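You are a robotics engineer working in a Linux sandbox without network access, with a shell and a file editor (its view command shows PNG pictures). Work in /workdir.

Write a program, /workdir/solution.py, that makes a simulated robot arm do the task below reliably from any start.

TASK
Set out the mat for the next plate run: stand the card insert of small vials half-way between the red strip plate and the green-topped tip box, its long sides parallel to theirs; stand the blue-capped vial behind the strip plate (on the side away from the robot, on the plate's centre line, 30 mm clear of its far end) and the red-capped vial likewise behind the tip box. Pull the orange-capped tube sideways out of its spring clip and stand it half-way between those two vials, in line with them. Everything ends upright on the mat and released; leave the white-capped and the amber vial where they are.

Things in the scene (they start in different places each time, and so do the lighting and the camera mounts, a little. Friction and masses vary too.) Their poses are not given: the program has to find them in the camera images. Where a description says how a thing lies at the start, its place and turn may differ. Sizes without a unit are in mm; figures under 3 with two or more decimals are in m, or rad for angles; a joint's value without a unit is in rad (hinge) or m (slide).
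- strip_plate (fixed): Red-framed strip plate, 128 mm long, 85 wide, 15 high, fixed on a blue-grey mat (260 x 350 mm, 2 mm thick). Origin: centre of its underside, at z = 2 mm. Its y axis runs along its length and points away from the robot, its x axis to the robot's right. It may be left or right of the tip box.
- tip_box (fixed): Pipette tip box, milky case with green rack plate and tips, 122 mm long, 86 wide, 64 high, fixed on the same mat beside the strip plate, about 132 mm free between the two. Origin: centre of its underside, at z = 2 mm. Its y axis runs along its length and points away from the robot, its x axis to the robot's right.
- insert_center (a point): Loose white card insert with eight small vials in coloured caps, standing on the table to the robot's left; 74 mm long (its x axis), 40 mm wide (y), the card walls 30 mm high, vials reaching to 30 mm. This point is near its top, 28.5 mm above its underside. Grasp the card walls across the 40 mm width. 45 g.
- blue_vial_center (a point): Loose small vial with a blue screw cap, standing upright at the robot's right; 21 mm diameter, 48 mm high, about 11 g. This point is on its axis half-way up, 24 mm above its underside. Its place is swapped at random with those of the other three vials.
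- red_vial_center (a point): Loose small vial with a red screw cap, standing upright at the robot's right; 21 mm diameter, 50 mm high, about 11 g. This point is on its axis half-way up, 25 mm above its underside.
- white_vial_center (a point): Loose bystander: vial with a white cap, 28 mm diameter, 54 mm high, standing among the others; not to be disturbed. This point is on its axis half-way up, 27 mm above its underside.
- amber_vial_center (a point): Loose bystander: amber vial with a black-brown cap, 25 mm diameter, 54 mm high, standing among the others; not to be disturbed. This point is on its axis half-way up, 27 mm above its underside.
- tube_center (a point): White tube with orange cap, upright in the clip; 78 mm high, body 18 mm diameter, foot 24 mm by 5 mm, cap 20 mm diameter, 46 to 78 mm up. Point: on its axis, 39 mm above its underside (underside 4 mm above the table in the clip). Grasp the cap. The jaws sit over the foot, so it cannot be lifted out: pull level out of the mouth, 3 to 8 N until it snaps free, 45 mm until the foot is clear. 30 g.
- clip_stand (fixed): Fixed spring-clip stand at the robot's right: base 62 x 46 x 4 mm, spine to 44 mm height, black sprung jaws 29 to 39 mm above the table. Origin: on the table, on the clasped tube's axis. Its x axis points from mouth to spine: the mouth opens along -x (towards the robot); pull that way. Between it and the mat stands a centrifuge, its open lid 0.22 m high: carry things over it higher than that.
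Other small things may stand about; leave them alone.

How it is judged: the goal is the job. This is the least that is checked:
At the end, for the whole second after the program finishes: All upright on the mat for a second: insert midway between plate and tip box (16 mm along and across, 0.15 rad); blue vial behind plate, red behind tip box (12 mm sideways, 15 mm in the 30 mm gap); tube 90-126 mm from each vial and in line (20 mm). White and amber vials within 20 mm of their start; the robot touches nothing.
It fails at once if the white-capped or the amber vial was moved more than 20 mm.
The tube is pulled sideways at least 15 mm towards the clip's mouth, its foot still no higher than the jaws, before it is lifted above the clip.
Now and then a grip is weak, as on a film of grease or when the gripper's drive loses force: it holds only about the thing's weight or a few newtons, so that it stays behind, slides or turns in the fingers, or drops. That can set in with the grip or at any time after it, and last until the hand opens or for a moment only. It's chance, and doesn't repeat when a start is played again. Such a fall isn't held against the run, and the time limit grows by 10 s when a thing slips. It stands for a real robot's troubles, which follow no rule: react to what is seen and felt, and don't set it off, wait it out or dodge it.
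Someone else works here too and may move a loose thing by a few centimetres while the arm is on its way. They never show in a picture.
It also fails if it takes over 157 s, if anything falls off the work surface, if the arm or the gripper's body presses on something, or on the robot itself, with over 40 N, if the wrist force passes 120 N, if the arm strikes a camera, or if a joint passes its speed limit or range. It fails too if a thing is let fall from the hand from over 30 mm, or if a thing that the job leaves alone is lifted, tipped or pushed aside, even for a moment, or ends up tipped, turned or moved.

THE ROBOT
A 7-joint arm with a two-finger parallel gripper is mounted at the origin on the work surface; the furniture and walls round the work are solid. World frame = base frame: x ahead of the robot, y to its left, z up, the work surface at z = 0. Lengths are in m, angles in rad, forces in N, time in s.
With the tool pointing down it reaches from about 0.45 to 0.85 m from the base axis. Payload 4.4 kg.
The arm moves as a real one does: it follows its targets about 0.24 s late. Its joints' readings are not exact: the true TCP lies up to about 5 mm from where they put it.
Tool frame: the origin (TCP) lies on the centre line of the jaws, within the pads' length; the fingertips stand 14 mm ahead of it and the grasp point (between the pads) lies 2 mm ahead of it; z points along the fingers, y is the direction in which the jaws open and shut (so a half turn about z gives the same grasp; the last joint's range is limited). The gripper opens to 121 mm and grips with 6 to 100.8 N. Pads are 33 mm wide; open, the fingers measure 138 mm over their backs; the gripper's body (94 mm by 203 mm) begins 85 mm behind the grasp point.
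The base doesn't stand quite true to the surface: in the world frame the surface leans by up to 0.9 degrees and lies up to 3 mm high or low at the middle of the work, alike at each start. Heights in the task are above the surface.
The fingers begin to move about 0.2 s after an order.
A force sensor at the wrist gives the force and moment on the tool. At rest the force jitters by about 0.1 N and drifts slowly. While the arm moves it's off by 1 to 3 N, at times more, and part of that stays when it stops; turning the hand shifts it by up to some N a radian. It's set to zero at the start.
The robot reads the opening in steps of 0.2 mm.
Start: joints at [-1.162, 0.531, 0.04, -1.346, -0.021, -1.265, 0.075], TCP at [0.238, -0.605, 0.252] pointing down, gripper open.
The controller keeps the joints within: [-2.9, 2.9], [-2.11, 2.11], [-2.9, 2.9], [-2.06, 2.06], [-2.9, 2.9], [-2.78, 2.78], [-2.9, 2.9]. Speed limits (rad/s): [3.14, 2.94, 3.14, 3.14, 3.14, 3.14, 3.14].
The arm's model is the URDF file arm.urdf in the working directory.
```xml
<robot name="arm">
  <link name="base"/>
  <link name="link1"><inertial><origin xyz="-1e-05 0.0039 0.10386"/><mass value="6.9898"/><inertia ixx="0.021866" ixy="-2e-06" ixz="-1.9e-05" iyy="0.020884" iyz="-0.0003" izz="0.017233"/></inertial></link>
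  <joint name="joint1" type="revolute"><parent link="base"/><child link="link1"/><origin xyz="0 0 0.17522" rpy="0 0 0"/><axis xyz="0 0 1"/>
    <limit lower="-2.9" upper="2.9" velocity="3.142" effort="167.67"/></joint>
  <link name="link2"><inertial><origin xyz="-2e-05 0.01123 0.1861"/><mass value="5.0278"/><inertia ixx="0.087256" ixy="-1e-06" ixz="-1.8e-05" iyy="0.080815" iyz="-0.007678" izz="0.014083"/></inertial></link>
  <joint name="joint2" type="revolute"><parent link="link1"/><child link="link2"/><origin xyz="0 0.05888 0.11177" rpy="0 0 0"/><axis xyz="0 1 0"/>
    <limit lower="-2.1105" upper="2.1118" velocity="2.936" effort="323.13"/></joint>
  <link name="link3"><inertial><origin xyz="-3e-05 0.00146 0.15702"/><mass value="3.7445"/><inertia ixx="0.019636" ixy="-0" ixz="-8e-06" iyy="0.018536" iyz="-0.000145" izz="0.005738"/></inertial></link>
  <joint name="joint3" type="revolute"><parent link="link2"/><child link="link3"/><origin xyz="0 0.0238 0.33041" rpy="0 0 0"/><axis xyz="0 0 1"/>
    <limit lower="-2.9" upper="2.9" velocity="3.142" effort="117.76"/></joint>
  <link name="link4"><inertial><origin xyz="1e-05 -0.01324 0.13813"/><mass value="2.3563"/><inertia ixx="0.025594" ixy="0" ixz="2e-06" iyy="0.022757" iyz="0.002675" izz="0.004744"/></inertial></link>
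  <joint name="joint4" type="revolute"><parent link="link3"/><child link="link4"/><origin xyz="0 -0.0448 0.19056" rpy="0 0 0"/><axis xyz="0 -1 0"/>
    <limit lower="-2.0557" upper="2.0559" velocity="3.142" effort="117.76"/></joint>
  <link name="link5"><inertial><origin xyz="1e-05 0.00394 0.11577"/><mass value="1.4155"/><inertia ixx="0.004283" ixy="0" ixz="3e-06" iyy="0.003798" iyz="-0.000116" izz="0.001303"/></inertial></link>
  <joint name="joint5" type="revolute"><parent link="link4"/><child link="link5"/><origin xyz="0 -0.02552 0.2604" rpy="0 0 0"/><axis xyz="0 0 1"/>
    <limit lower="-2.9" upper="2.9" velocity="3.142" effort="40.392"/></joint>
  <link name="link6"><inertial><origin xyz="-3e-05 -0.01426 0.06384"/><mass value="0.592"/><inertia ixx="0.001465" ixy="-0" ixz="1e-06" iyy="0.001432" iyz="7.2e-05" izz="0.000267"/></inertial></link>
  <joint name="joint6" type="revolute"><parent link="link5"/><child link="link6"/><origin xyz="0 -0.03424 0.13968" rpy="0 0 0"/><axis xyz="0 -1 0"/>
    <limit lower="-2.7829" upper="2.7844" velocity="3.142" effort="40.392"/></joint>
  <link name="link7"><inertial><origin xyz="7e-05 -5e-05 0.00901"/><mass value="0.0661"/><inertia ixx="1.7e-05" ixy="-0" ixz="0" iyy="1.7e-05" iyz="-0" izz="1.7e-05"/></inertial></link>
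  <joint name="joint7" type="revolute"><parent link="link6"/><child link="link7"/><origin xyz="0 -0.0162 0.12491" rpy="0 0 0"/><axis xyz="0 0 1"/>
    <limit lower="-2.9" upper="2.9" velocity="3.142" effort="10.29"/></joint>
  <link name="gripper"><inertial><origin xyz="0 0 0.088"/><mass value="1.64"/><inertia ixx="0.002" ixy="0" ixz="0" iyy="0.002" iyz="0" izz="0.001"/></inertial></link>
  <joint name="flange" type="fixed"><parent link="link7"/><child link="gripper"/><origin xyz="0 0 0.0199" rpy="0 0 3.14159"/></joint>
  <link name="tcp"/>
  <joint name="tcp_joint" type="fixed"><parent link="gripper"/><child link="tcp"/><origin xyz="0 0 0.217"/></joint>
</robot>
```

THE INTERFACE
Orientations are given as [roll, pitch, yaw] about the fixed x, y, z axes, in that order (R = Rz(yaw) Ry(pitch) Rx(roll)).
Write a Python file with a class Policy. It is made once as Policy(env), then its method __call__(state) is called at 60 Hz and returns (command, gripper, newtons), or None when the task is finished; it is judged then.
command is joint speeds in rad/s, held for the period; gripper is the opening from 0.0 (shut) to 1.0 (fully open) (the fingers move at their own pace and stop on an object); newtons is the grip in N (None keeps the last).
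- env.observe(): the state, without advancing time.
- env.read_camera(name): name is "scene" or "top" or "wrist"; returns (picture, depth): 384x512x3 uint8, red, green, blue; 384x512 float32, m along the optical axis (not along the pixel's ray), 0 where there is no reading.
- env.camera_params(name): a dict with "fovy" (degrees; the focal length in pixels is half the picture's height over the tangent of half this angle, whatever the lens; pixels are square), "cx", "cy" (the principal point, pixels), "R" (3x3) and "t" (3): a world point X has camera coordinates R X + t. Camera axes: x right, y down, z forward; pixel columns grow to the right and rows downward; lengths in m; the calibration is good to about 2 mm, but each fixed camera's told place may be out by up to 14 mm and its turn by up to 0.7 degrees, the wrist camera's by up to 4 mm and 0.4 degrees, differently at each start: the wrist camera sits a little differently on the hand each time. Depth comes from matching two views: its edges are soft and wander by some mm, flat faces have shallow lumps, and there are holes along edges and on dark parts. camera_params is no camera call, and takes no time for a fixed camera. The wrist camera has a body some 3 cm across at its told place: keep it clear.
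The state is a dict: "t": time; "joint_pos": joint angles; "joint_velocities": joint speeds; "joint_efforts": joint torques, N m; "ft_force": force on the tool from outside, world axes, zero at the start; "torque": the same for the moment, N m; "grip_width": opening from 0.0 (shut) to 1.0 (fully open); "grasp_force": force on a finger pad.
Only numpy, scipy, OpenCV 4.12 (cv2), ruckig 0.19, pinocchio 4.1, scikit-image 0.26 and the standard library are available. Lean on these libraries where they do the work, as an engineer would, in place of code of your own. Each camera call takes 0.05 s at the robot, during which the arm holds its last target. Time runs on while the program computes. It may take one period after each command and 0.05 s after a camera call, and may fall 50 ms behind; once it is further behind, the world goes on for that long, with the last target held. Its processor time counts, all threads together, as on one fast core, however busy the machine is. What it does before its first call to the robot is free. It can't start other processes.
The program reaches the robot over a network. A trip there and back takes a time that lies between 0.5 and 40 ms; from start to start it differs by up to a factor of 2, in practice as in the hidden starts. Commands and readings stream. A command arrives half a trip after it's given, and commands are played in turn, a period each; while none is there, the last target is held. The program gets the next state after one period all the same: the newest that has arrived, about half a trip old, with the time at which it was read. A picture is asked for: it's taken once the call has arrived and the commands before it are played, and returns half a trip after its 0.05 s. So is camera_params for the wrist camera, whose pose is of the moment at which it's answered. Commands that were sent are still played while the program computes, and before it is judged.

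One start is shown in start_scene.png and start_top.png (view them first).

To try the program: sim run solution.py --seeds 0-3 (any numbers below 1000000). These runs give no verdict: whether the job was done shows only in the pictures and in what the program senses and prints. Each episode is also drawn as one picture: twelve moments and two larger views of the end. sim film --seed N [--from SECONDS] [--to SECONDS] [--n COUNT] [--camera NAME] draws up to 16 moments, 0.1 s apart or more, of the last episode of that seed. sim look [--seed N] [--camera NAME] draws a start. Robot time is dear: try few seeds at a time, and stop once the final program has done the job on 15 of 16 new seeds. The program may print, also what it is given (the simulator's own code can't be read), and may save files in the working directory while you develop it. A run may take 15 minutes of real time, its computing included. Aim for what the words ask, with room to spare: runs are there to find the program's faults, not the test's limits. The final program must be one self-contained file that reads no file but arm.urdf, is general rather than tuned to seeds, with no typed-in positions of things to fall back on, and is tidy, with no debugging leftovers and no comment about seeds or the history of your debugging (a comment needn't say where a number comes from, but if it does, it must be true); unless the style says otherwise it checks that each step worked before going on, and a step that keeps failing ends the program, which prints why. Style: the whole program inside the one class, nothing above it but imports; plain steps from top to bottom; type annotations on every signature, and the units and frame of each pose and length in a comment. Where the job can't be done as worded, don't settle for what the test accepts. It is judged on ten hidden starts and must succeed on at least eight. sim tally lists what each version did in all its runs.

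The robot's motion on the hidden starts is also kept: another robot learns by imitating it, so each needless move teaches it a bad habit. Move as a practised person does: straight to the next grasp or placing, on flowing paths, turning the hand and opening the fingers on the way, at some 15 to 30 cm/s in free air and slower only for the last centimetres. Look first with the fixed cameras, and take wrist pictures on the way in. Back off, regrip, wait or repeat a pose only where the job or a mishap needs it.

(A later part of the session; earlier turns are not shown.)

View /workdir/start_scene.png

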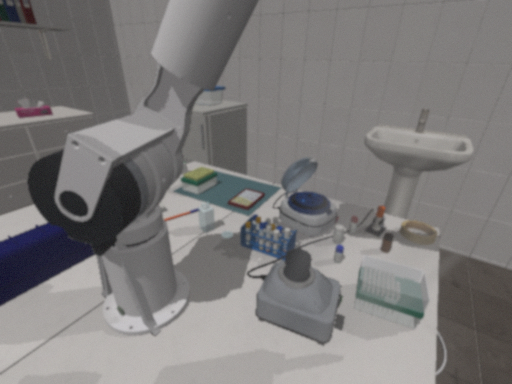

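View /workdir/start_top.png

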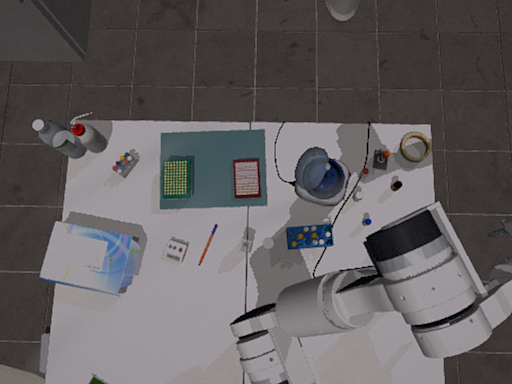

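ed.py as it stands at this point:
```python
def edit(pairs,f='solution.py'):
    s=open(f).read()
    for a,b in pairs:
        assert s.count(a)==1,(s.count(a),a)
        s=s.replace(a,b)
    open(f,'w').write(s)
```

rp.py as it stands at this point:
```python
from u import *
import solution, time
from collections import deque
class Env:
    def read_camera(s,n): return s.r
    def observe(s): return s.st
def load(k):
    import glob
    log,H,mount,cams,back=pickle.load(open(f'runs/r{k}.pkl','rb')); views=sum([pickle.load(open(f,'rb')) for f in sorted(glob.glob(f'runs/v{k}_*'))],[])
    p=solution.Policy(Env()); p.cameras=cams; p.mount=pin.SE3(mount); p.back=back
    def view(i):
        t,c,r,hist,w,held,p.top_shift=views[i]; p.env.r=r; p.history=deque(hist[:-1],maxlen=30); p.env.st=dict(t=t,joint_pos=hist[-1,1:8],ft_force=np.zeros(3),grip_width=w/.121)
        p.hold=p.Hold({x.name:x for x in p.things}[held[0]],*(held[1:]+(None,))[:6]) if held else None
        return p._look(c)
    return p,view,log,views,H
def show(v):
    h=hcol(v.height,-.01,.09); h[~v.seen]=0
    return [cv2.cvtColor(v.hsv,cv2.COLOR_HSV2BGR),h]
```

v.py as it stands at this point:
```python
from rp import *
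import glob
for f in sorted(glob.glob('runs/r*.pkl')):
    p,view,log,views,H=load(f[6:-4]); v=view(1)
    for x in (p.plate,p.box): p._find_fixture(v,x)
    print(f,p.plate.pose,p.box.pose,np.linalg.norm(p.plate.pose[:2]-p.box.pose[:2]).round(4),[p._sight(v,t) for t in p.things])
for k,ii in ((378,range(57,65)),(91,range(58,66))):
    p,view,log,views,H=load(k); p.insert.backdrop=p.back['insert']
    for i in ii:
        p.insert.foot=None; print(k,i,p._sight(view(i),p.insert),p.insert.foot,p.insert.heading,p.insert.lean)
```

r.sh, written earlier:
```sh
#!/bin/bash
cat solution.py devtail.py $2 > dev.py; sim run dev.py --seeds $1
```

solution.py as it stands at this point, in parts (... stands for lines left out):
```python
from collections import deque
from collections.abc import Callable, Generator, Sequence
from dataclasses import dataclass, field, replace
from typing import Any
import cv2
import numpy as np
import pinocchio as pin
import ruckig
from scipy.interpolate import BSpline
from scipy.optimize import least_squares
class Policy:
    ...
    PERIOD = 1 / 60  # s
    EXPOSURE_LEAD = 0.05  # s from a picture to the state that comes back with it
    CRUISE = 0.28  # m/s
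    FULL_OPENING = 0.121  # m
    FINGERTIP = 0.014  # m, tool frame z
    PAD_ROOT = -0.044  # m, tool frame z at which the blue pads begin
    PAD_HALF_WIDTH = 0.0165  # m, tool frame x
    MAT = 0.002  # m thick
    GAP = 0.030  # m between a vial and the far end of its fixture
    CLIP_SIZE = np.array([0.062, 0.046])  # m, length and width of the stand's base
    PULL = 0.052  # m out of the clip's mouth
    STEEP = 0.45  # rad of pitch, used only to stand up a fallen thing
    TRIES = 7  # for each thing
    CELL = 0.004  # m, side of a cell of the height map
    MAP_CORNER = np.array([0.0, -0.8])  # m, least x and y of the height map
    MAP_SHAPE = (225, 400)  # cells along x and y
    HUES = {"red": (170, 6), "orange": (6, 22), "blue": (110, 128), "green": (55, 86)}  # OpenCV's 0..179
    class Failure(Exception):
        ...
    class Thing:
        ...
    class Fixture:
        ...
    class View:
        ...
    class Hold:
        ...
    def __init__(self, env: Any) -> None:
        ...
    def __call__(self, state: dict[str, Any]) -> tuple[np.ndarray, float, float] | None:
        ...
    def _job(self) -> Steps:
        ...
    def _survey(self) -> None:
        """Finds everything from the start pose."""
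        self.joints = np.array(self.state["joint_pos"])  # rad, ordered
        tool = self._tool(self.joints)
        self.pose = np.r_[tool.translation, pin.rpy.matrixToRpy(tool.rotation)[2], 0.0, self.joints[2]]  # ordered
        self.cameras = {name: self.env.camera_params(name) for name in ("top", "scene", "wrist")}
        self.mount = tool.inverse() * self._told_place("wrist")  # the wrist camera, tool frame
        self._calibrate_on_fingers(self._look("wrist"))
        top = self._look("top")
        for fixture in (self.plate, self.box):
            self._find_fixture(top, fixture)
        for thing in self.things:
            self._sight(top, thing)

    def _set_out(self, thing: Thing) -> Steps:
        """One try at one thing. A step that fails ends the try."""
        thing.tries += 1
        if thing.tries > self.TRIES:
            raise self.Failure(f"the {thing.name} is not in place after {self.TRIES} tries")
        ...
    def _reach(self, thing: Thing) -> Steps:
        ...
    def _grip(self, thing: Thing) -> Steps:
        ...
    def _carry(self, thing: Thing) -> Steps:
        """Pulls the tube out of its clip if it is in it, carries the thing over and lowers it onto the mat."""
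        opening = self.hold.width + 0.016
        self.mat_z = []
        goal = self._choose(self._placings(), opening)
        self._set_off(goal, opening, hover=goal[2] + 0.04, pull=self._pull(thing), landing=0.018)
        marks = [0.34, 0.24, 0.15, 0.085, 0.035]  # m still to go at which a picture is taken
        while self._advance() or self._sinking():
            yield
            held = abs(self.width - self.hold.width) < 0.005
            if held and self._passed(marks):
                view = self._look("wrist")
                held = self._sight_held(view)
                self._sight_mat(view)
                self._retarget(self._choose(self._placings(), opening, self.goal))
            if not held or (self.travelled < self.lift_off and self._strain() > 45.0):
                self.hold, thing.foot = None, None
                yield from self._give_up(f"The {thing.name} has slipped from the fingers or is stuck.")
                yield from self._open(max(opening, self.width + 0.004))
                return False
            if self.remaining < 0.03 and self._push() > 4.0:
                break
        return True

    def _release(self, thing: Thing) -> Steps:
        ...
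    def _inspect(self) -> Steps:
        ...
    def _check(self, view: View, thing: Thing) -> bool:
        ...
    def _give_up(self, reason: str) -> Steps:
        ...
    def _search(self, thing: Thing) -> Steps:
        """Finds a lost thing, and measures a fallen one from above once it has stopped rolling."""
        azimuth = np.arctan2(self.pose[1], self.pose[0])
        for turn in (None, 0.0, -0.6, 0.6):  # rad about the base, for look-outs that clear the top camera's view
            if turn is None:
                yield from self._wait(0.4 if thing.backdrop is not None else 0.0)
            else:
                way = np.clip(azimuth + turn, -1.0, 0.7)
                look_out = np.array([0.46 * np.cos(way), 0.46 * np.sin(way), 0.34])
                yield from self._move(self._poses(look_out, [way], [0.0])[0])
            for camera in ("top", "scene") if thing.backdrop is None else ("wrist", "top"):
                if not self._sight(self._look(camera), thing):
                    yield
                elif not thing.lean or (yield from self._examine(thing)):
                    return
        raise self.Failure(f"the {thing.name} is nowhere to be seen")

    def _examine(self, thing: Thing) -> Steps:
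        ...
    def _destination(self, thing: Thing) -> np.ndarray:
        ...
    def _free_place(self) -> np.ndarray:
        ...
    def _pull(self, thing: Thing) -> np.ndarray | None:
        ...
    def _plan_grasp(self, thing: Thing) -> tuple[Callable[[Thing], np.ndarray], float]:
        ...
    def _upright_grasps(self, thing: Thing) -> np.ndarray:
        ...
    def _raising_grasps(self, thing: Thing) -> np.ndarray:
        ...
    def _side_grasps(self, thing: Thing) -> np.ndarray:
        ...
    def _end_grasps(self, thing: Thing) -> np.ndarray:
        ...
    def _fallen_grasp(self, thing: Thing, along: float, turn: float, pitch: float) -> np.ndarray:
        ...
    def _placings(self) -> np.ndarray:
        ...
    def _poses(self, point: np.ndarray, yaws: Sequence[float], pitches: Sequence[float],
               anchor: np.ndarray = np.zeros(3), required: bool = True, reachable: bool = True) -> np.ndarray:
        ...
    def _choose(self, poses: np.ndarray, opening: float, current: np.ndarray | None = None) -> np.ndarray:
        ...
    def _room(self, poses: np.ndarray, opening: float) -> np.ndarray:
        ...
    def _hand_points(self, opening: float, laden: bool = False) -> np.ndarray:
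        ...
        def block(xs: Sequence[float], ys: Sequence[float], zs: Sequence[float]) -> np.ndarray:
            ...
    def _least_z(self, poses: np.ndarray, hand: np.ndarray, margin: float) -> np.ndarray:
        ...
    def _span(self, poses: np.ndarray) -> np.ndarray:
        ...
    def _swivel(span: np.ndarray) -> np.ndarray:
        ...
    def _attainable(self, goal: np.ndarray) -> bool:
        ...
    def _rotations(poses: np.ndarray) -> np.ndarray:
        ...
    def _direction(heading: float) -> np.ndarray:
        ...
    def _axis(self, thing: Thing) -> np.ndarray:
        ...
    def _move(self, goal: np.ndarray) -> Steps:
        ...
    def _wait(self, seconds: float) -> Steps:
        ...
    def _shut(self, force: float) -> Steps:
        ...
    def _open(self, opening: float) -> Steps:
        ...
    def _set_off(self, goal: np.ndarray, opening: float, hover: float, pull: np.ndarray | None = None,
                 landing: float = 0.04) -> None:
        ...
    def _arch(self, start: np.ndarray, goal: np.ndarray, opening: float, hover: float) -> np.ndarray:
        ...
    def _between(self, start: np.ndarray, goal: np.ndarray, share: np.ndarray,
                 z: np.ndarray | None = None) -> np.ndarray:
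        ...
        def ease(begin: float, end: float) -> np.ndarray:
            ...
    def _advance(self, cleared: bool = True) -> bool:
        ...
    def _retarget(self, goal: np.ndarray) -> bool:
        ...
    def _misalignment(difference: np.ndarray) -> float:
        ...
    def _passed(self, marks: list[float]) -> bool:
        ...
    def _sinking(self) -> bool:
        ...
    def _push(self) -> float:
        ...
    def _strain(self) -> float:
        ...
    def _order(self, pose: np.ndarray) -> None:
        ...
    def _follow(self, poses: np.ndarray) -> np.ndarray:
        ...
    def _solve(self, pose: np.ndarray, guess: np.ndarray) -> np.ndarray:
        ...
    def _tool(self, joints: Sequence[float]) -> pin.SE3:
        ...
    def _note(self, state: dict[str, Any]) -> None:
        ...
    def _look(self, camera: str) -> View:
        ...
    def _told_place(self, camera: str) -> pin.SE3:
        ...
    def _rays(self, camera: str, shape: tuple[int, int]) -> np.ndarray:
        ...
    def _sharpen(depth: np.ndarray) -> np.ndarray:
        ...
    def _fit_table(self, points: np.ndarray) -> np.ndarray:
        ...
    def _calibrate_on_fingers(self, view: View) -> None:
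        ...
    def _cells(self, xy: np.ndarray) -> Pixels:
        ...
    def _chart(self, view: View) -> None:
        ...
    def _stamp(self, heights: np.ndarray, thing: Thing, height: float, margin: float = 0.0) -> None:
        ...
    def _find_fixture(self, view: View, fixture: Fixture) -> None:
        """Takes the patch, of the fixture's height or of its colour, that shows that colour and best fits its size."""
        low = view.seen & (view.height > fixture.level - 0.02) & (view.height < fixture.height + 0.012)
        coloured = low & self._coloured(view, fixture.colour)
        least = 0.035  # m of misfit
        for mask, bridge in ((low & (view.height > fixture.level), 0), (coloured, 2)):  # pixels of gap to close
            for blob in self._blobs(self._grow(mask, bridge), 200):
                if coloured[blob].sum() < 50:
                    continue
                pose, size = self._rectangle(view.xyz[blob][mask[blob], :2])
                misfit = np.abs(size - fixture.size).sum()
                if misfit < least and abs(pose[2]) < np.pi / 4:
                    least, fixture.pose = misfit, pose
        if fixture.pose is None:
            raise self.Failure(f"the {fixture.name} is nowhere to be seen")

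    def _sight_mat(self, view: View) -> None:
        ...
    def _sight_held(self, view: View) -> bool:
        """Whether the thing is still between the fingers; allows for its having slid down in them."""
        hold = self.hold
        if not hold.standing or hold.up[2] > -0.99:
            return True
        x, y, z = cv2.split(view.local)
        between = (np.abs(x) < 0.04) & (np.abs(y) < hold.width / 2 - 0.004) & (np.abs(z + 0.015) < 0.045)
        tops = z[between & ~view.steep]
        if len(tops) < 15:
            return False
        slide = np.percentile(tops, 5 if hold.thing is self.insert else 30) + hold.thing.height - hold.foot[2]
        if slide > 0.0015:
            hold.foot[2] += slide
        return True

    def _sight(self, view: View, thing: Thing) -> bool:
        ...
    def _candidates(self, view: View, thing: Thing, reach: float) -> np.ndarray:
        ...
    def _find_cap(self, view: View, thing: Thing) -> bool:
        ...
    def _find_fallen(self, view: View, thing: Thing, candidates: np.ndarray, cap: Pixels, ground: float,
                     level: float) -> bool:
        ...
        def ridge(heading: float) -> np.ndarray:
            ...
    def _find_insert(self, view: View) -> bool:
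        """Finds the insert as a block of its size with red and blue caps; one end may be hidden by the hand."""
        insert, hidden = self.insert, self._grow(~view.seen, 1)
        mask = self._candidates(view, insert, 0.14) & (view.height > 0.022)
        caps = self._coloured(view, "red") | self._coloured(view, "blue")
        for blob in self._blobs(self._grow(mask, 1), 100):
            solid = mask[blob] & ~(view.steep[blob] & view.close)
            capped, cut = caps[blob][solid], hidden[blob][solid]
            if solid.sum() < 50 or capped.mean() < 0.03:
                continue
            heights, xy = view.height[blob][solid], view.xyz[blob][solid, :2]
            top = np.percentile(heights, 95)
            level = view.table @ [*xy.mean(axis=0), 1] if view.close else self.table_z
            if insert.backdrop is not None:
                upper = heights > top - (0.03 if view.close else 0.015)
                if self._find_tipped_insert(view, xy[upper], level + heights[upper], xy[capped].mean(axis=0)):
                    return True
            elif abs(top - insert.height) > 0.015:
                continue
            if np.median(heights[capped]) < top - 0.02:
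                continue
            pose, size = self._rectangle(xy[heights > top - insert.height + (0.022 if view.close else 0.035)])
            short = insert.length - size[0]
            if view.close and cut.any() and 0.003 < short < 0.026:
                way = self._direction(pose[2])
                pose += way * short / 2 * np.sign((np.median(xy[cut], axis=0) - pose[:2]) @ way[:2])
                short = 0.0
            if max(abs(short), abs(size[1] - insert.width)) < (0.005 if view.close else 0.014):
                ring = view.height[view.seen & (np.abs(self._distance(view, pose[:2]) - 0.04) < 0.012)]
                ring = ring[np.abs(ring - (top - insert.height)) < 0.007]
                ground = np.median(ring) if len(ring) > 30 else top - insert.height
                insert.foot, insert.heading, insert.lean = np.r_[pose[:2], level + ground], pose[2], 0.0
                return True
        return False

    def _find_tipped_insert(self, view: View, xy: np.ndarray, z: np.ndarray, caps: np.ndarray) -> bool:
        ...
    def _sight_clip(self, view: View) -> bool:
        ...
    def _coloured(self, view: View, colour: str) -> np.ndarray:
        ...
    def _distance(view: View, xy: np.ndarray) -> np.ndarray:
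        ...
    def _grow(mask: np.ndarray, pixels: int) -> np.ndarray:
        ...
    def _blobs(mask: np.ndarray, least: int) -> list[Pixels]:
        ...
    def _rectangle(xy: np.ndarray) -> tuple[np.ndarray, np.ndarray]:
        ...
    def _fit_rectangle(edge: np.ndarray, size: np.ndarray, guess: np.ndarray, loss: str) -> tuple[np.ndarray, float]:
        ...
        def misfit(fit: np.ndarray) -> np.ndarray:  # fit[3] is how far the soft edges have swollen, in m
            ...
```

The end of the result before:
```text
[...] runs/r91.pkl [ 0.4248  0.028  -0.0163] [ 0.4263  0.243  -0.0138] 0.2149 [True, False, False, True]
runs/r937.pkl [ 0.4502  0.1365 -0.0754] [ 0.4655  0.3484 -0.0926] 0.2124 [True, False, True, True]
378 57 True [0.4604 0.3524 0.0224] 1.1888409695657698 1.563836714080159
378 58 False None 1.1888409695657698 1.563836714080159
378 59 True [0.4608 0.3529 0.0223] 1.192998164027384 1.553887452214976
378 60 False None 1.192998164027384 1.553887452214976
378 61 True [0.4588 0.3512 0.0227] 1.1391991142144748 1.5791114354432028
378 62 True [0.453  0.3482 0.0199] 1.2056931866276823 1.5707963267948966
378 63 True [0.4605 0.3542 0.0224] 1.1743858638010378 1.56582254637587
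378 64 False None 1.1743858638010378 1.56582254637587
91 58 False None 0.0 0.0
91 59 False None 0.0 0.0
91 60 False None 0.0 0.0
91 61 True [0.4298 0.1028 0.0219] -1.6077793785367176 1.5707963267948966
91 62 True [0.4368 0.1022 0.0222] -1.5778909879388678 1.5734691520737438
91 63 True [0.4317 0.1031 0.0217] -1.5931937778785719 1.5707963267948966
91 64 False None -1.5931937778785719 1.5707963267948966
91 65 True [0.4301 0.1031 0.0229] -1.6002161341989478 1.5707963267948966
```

```bash
cd /workdir; python3 - <<'E'
from ed import edit
edit([
("""for camera in ("top", "scene") if thing.backdrop is None else ("wrist", "top"):""","""for camera in ("wrist", "top", "scene") if thing.backdrop is None else ("wrist", "top"):"""),
("""            self._sight(top, thing)

    def _set_out""","""            self._sight(top, thing)
        if self.blue.foot is None and self.red.foot is None:  # the arm hides both from above
            scene = self._look("scene")
            for vial in (self.blue, self.red):
                self._sight(scene, vial)

    def _set_out"""),
])
E
cat > v.py <<'E'
from rp import *
for k,ii in ((378,(58,60)),(91,(60,64))):
    p,view,log,views,H=load(k); p.insert.backdrop=p.back['insert']
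    r=p._rectangle
    def rr(xy): o=r(xy); print('   ',o); return o
    p._rectangle=rr
    for i in ii:
        p.insert.foot=None; print(k,i,views[i][1],p._sight(view(i),p.insert))
E
python3 v.py;  sed -i "s/^NAMES=.*/NAMES=['insert']/" drop.py; ./r.sh 20,24,25,26 drop.py
```

```text
378 58 top False
378 60 top False
91 60 wrist False
91 64 wrist False
seed 20: ran (41.57 s, 0.11 s of it while the program computed)
  peaks (forces smoothed over 0.04 s; joint_speed as a share of its limit): {'wrist_N': 8.16, 'joint_speed': 0.44}; upsets: ['insert was moved 26 mm at 15.1 s']
  printed:
    5.38 held True [-0.0008  0.      0.0308] [-0.0008  0.      0.0329]
    16.43 sight 24 top insert True [0.479  0.4467 0.0031] hd 0.339 lean 0.00 
    31.83 FORCED DROP insert [ 0.4652  0.2022  0.1204  0.0123  0.     -0.2312]
    32.30 give up at [ 0.4617  0.1468  0.0639  0.0103  0.     -0.2327] 0.039
    The insert has slipped from the fingers or is stuck.
    33.30 sight 47 wrist insert False None hd 0.425 lean 0.00 
    33.38 sight 48 top insert False None hd 0.425 lean 0.00 
    33.39 go [ 0.4384  0.1394  0.34    0.3079  0.     -0.    ] len 0.29 top 0.340 op 0.057 room 0.024
    35.33 sight 49 wrist insert False None hd 0.425 lean 0.00 
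    35.39 sight 50 top insert False None hd 0.425 lean 0.00 
    35.41 go [ 0.4405 -0.1324  0.34   -0.2921  0.     -0.    ] len 0.30 top 0.387 op 0.057 room 0.024
    37.38 sight 51 wrist insert False None hd 0.425 lean 0.00 
    37.45 sight 52 top insert False None hd 0.425 lean 0.00 
    37.47 go [ 0.3518  0.2963  0.34    0.7     0.     -0.    ] len 0.46 top 0.387 op 0.057 room 0.024
    40.02 sight 53 wrist insert False None hd 0.425 lean 0.00 
    40.09 sight 54 top insert False None hd 0.425 lean 0.00 
    Stopped: the insert is nowhere to be seen.
    40.11 END blue vial True [0.7265 1.3526]  1
    40.11 END red vial True [ 0.2597 -0.9132]  1
    40.11 END tube True [ 0.0861 -0.5322]  1
    saved 675
    grip events [(4.64, 14.9, 20.2), (4.66, 8.3, 20.3), (4.67, 4.6, 20.5)] maxF (8.8, 21.7)
seed 24: ran (43.12 s, 0.08 s of it while the program computed)
  peaks (forces smoothed over 0.04 s; joint_speed as a share of its limit): {'wrist_N': 9.04, 'joint_speed': 0.45}; upsets: ['insert was moved 35 mm at 15.8 s']
  printed:
    1.99 sight 2 wrist blue vial True [ 0.4616 -0.3315 -0.0016] hd 0.000 lean 0.00 
    8.32 sight 12 top insert True [0.4942 0.4384 0.0014] hd -0.342 lean 0.00 
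    8.32 sight 12 top red vial True [ 0.3811 -0.2729  0.0023] hd 0.000 lean 0.00 
    8.32 sight 12 top tube True [ 0.5668 -0.374   0.0023] hd 0.000 lean 0.00 [ 0.5668 -0.374   0.    ]
    27.43 sight 36 top insert True [0.4612 0.4239 0.0021] hd -0.405 lean 0.00 
    32.23 FORCED DROP insert [ 0.4643  0.3426  0.1421 -0.2648  0.     -0.0975]
    32.54 held True [-0.0008  0.      0.0232] [-0.0008  0.      0.0392]
    32.69 give up at [ 0.4556  0.2377  0.1778 -0.0497  0.     -0.2842] 0.197
    The insert has slipped from the fingers or is stuck.
    33.75 sight 45 wrist insert True [0.4436 0.3628 0.0022] hd 1.479 lean 0.00 
    33.80 go [ 0.4436  0.3628  0.0242  1.4793  0.     -0.    ] len 0.39 top 0.183 op 0.060 room 0.024
    36.85 go [ 0.4486  0.1561  0.0258 -0.0203  0.     -0.3242] len 0.52 top 0.193 op 0.057 room 0.024
    40.37 go [ 0.4486  0.1561  0.1518 -0.0203  0.     -0.3266] len 0.13 top 0.152 op 0.057 room 0.024
    The mat is set out.
    41.68 END insert True [ 0.9625 -0.7517] -0.028 2
    41.68 END blue vial True [-1.4055  0.9926]  1
    41.68 END red vial True [-0.9084 -0.2482]  1
    41.68 END tube True [-2.4839  1.2306]  1
    saved 378
    grip events [(32.44, 0.0, 41.5), (32.46, 0.0, 42.2), (32.48, 0.0, 42.7)] maxF (10.2, 22.5)
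seed 25: ran (41.68 s, 0.08 s of it while the program computed)
  peaks (forces smoothed over 0.04 s; joint_speed as a share of its limit): {'wrist_N': 38.46, 'joint_speed': 0.44}
  printed:
    33.17 FORCED DROP insert [ 0.4423  0.1479  0.1135 -0.0241  0.     -0.4767]
    33.58 held True [-0.0008  0.      0.0233] [-0.0008  0.      0.078 ]
    33.63 give up at [ 0.4383  0.1388  0.0527 -0.0241  0.     -0.4762] 0.028
    The insert has slipped from the fingers or is stuck.
    34.64 sight 49 wrist insert True [0.4575 0.1216 0.0026] hd -0.011 lean 0.00 
    34.69 go [ 0.4575  0.1216  0.0246 -0.0106  0.     -0.3428] len 0.15 top 0.101 op 0.060 room 0.012
    36.88 go [ 0.4382  0.1388  0.0257 -0.0241  0.     -0.4738] len 0.14 top 0.089 op 0.057 room 0.024
    38.92 go [ 0.4382  0.1388  0.1511 -0.0241  0.     -0.4771] len 0.13 top 0.151 op 0.057 room 0.024
    The mat is set out.
    40.23 END insert True [0.9981 0.2225] -0.005 2
    40.23 END blue vial True [-0.6478  2.3983]  1
    40.23 END red vial True [-0.4944 -1.8422]  1
    40.23 END tube True [-0.1772  1.0065]  1
    saved 91
    grip events [(13.74, 14.9, 20.2), (13.76, 8.3, 20.3), (13.78, 4.6, 20.5)] maxF (43.9, 34.1)
seed 26: ran (40.91 s, 0.1 s of it while the program computed)
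  peaks (forces smoothed over 0.04 s; joint_speed as a share of its limit): {'wrist_N': 9.54, 'joint_speed': 0.43}
  printed:
    1.49 sight 2 wrist blue vial True [ 0.45   -0.3051 -0.0018] hd 0.000 lean 0.00 
    31.38 FORCED DROP insert [ 0.5229  0.272   0.1269  0.0332  0.     -0.1885]
    31.68 held True [-0.0007  0.      0.0231] [-0.0007  0.      0.0281]
    31.84 give up at [ 0.4723  0.1772  0.1187  0.0412  0.     -0.2856] 0.105
    The insert has slipped from the fingers or is stuck.
    32.85 sight 46 wrist insert False None hd 0.018 lean 0.00 
    32.92 sight 47 top insert False None hd 0.018 lean 0.00 
    32.93 go [ 0.4364  0.1456  0.34    0.322   0.     -0.    ] len 0.24 top 0.340 op 0.057 room 0.024
    34.69 sight 48 wrist insert False None hd 0.018 lean 0.00 
    34.76 sight 49 top insert False None hd 0.018 lean 0.00 
    34.77 go [ 0.4423 -0.1263  0.34   -0.278   0.     -0.    ] len 0.30 top 0.387 op 0.057 room 0.024
    36.74 sight 50 wrist insert False None hd 0.018 lean 0.00 
    36.82 sight 51 top insert False None hd 0.018 lean 0.00 
    36.83 go [ 0.3518  0.2963  0.34    0.7     0.     -0.    ] len 0.46 top 0.387 op 0.057 room 0.024
    39.37 sight 52 wrist insert False None hd 0.018 lean 0.00 
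    39.43 sight 53 top insert False None hd 0.018 lean 0.00 
    Stopped: the insert is nowhere to be seen.
    39.45 END blue vial True [-1.4235 -0.2751]  1
    39.45 END red vial True [ 0.143  -0.3372]  1
    39.45 END tube True [-0.7021  1.0052]  1
    saved 284
    grip events [(31.59, 0.0, 41.8), (31.61, 0.0, 42.4), (31.62, 0.0, 42.8)] maxF (10.6, 21.9)
seed 20 drawn, picture: /workdir/pics/film_42_20.png
seed 24 drawn, picture: /workdir/pics/film_42_24.png
seed 25 drawn, picture: /workdir/pics/film_42_25.png
seed 26 drawn, picture: /workdir/pics/film_42_26.png
4 run
```

```bash
cd /workdir; cat > v.py <<'E'
from rp import *
ims=[]
for k,ii in ((675,(47,49,51)),(284,(46,48,50))):
    p,view,log,views,H=load(k); p.insert.backdrop=p.back['insert']
    for i in ii:
        p.insert.foot=None; v=view(i); ims+=show(v)
        mask = p._candidates(v, p.insert, 0.14) & (v.height > 0.022); caps = p._coloured(v, "red") | p._coloured(v, "blue")
        ims.append(np.dstack([mask*255,mask*255,caps*255]).astype(np.uint8))
        for b in p._blobs(p._grow(mask,1),300):
            s=mask[b]&~v.steep[b]
            if s.sum()>50: print(k,i,s.sum(),caps[b][s].mean().round(3),np.percentile(v.height[b][s],[5,50,95]),p._rectangle(v.xyz[b][s,:2]))
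cv2.imwrite('a.png',grid(ims,3))
E
python3 v.py
```

View /workdir/a.png

```text
675 47 694 0.0 [0.0272 0.0402 0.0472] (array([0.4925, 0.0916, 0.5095]), array([0.0456, 0.0216]))
675 49 534 0.0 [0.0398 0.0419 0.0434] (array([0.4696, 0.0942, 0.0025]), array([0.0712, 0.0285]))
675 49 1015 0.003 [0.0326 0.1296 0.1531] (array([ 0.4941, -0.0813, -0.2984]), array([0.0521, 0.0156]))
675 51 280 0.0 [0.023  0.0246 0.0263] (array([ 0.5689, -0.4865, -0.9299]), array([0.08  , 0.0318]))
675 51 159 0.0 [0.0346 0.0414 0.0449] (array([ 0.5855, -0.362 , -0.2287]), array([0.0396, 0.0242]))
675 51 118 0.0 [0.1391 0.1505 0.1588] (array([ 0.492 , -0.0824, -0.2546]), array([0.0467, 0.0114]))
675 51 692 0.0 [0.0401 0.0421 0.0646] (array([0.4462, 0.0719, 0.6671]), array([0.1353, 0.0688]))
284 46 255 0.753 [0.0272 0.0483 0.0504] (array([0.5654, 0.2522, 1.2148]), array([0.0183, 0.0087]))
284 46 3428 0.0 [0.0293 0.0306 0.0317] (array([ 0.487 ,  0.1388, -0.4072]), array([0.0719, 0.0398]))
284 46 265 0.0 [0.0329 0.0461 0.051 ] (array([ 0.476 ,  0.0775, -0.0015]), array([0.0237, 0.0029]))
284 46 226 0.0 [0.0617 0.0635 0.0648] (array([ 0.4723,  0.0487, -1.5505]), array([0.0409, 0.0064]))
284 46 408 0.0 [0.0618 0.0635 0.0648] (array([ 0.4591,  0.0442, -1.5145]), array([0.0501, 0.0153]))
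284 48 911 0.0 [0.0298 0.0314 0.033 ] (array([ 0.4857,  0.1377, -0.4016]), array([0.0697, 0.038 ]))
284 48 124 0.0 [0.0619 0.0638 0.0652] (array([0.4569, 0.0455, 1.3665]), array([0.0455, 0.0421]))
284 48 930 0.0 [0.0337 0.1292 0.1519] (array([ 0.4967, -0.0776, -0.0021]), array([0.0494, 0.0127]))
284 50 162 0.0 [0.0237 0.0251 0.0266] (array([ 0.5852, -0.4392,  0.1892]), array([0.0745, 0.0255]))
284 50 135 0.0 [0.1329 0.1459 0.1565] (array([ 0.5137, -0.0899, -0.4288]), array([0.0851, 0.018 ]))
284 50 970 0.0 [0.0267 0.0309 0.0325] (array([ 0.4879,  0.1386, -0.4171]), array([0.0722, 0.0399]))
284 50 322 0.0 [0.0616 0.0637 0.0654] (array([0.4454, 0.0336, 0.0372]), array([0.0774, 0.0697]))
```

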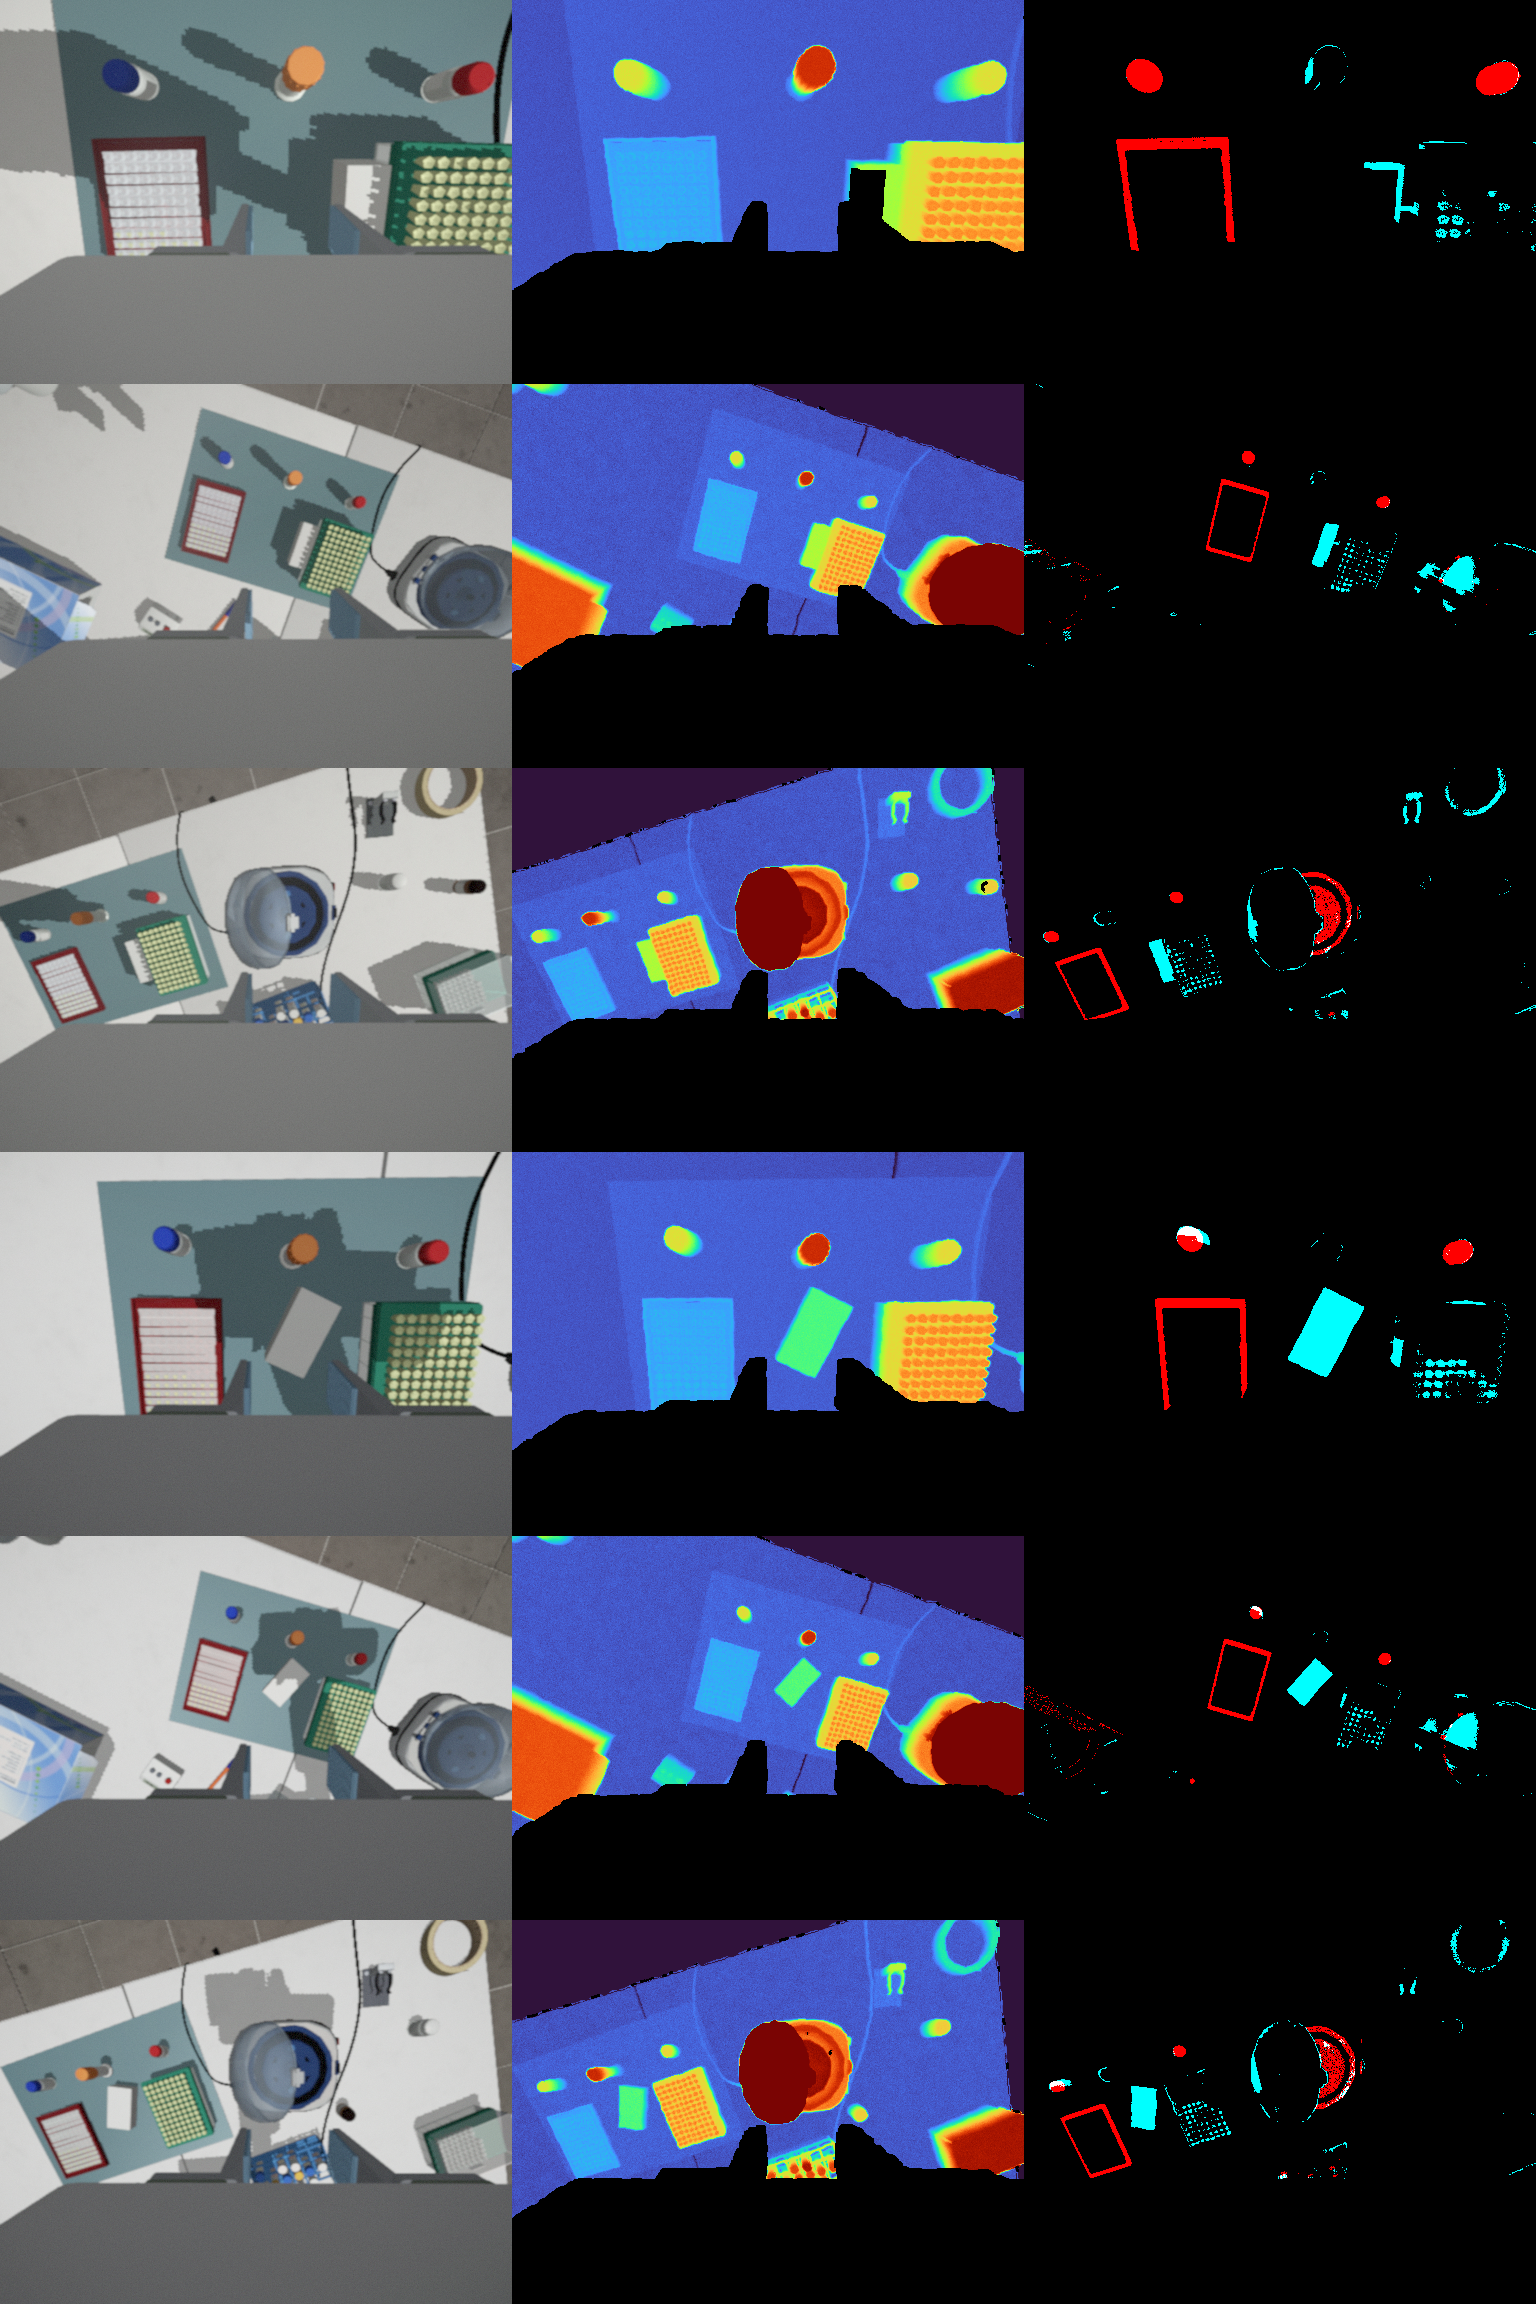

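```bash
cd /workdir; python3 - <<'E'
from ed import edit
edit([
("""                self.hold, thing.foot = None, None
                yield from self._give_up(f"The {thing.name} has slipped from the fingers or is stuck.")
                yield from self._open(max(opening, self.width + 0.004))
                return False
""","""                self.hold, thing.foot, self.opening = None, None, max(opening, self.width + 0.004)
                return (yield from self._give_up(f"The {thing.name} {'is stuck' if held else 'has slipped'}."))
"""),
("""        slide = np.percentile(tops, 5 if hold.thing is self.insert else 30) + hold.thing.height - hold.foot[2]
        if slide > 0.0015:
            hold.foot[2] += slide
        return True
""","""        top = np.percentile(tops, 5 if hold.thing is self.insert else 30)  # m, tool frame z
        if top + hold.thing.height > hold.foot[2] + 0.0015:
            hold.foot[2] = top + hold.thing.height
        return bool(top < self.FINGERTIP)
"""),
("capped.mean() < 0.03","capped.mean() < 0.015"),
("self._wait(0.4 if thing","self._wait(0.6 if thing"),
("is nowhere to be seen\")\n\n    def _examine","is not to be seen in a position in which it can be picked up\")\n\n    def _examine"),
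])
E
cat > drop2.py <<'E'
def _drop(s): return s.hold.thing.name=='insert' and s.travelled>0.13
Policy.DROP=staticmethod(_drop); GO=0
E
./r.sh 0,3,4 drop2.py
```

```text
seed 0: ran (41.46 s, 0.08 s of it while the program computed)
  peaks (forces smoothed over 0.04 s; joint_speed as a share of its limit): {'wrist_N': 21.52, 'joint_speed': 0.44}
  printed:
    31.48 FORCED DROP insert [ 0.4929  0.4128  0.1275  0.1646  0.     -0.0305]
    32.00 give up at [ 0.4786  0.2964  0.1713 -0.0632  0.     -0.143 ] 0.251
    The insert has slipped.
    32.93 sight 44 wrist insert True [0.5113 0.3508 0.003 ] hd -0.309 lean 0.00 
    32.99 go [ 0.5113  0.3508  0.025  -0.3093  0.     -0.    ] len 0.22 top 0.177 op 0.060 room 0.008
    35.48 go [ 0.4614  0.1582  0.0274 -0.159   0.     -0.1956] len 0.44 top 0.186 op 0.057 room 0.024
    38.70 go [ 0.4614  0.1582  0.1517 -0.159   0.     -0.2019] len 0.13 top 0.152 op 0.057 room 0.024
    The mat is set out.
    40.02 END insert True [0.7057 0.2602] -0.001 2
    40.02 END blue vial True [1.3094 0.9689]  1
    40.02 END red vial True [-0.2565 -1.5994]  1
    40.02 END tube True [-0.9786  0.4798]  1
    saved 192
    grip events [(31.7, 0.0, 41.9), (31.72, 0.0, 42.5), (31.92, 0.0, 43.1)] maxF (23.6, 38.5)
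seed 3: ran (41.11 s, 0.15 s of it while the program computed)
  peaks (forces smoothed over 0.04 s; joint_speed as a share of its limit): {'wrist_N': 20.18, 'joint_speed': 0.44}; upsets: ['insert was moved 25 mm at 15.7 s']
  printed:
    27.73 sight 36 top insert True [0.4756 0.4056 0.0012] hd 0.018 lean 0.00 
    31.98 FORCED DROP insert [ 0.4764  0.3567  0.1394  0.0451  0.     -0.0603]
    32.29 held True [-0.001  -0.      0.0233] [-0.001  -0.      0.0392]
    32.44 give up at [ 0.4542  0.2527  0.1686  0.015   0.     -0.3427] 0.194
    The insert has slipped.
    33.43 sight 45 wrist insert False None hd 0.052 lean 0.00 
    33.50 sight 46 top insert False None hd 0.052 lean 0.00 
    33.52 go [ 0.4144  0.1998  0.34    0.4492  0.     -0.    ] len 0.17 top 0.342 op 0.057 room 0.024
    35.02 sight 47 wrist insert False None hd 0.052 lean 0.00 
    35.09 sight 48 top insert False None hd 0.052 lean 0.00 
    35.11 go [ 0.4548 -0.0691  0.34   -0.1508  0.     -0.    ] len 0.30 top 0.387 op 0.057 room 0.024
    37.08 sight 49 wrist insert False None hd 0.052 lean 0.00 
    37.15 sight 50 top insert False None hd 0.052 lean 0.00 
    37.17 go [ 0.3518  0.2963  0.34    0.7     0.     -0.    ] len 0.41 top 0.387 op 0.057 room 0.024
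    39.52 sight 51 wrist insert False None hd 0.052 lean 0.00 
    39.59 sight 52 top insert False None hd 0.052 lean 0.00 
    Stopped: the insert is not to be seen in a position in which it can be picked up.
    39.61 END blue vial True [1.3105 0.2267]  1
    39.61 END red vial True [0.9163 0.5555]  1
    39.61 END tube True [0.0917 0.1925]  1
    saved 751
    grip events [(32.19, 0.0, 41.5), (32.21, 0.0, 42.2), (32.23, 0.0, 42.7)] maxF (20.4, 7.7)
seed 4: stopped at 51.37 s: the arm or the gripper's body pressed on something with over 40 N (gripper body/arm wrist3 on tip_box_c1) (51.37 s)
  peaks (forces smoothed over 0.04 s; joint_speed as a share of its limit): {'wrist_N': 41.94, 'joint_speed': 0.44}
  printed:
    31.05 FORCED DROP insert [ 0.5245  0.4164  0.1523  0.4411  0.     -0.0055]
    31.46 held False [-0.0007  0.      0.023 ] [-0.0007  0.      0.023 ]
    31.46 give up at [ 0.4914  0.3408  0.1863  0.1122  0.     -0.0577] 0.236
    The insert has slipped.
    32.39 sight 45 wrist insert True [0.492  0.4436 0.0225] hd 1.698 lean 1.57 
    32.39 go [ 0.4561  0.4397  0.1524  0.7671  0.     -0.    ] len 0.20 top 0.197 op 0.057 room 0.024
    34.12 sight 46 wrist insert True [0.4918 0.4465 0.0226] hd 1.700 lean 1.57 
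    34.68 sight 47 wrist insert True [0.4917 0.4468 0.0225] hd 1.701 lean 1.57 
    34.73 go [ 0.4864  0.4877  0.0191  1.7007  0.     -0.    ] len 0.31 top 0.159 op 0.094 room 0.024
    37.13 go [ 0.3813  0.4758  0.0266  1.3352  0.     -0.    ] len 0.29 top 0.142 op 0.090 room 0.016
    40.43 sight 55 wrist insert False [0.3722 0.4367 0.0272] hd 1.336 lean 1.57 
    40.50 sight 56 top insert False [0.3722 0.4367 0.0272] hd 1.336 lean 1.57 
    40.52 go [ 0.3518  0.2963  0.34    0.7     0.     -0.    ] len 0.43 top 0.365 op 0.090 room 0.024
    42.94 sight 57 wrist insert True [0.3707 0.437  0.0212] hd 1.321 lean 1.58 
    42.94 go [ 0.3491  0.4288  0.151   0.8875  0.     -0.    ] len 0.24 top 0.340 op 0.090 room 0.024
    44.83 sight 58 wrist insert True [0.3728 0.4391 0.0211] hd 1.356 lean 1.56 
    45.38 sight 59 wrist insert True [0.3724 0.4395 0.0211] hd 1.330 lean 1.56 
    45.43 go [ 0.3789  0.4657  0.0244  1.3298  0.563  -0.    ] len 0.31 top 0.158 op 0.094 room 0.024
    47.85 go [ 0.382   0.4574  0.0299  1.5708 -1.0016 -1.0204] len 0.71 top 0.178 op 0.091 room 0.0
seed 0 drawn, picture: /workdir/pics/film_45_0.png
seed 3 drawn, picture: /workdir/pics/film_45_3.png
seed 4 drawn, picture: /workdir/pics/film_45_4.png
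3 run
```

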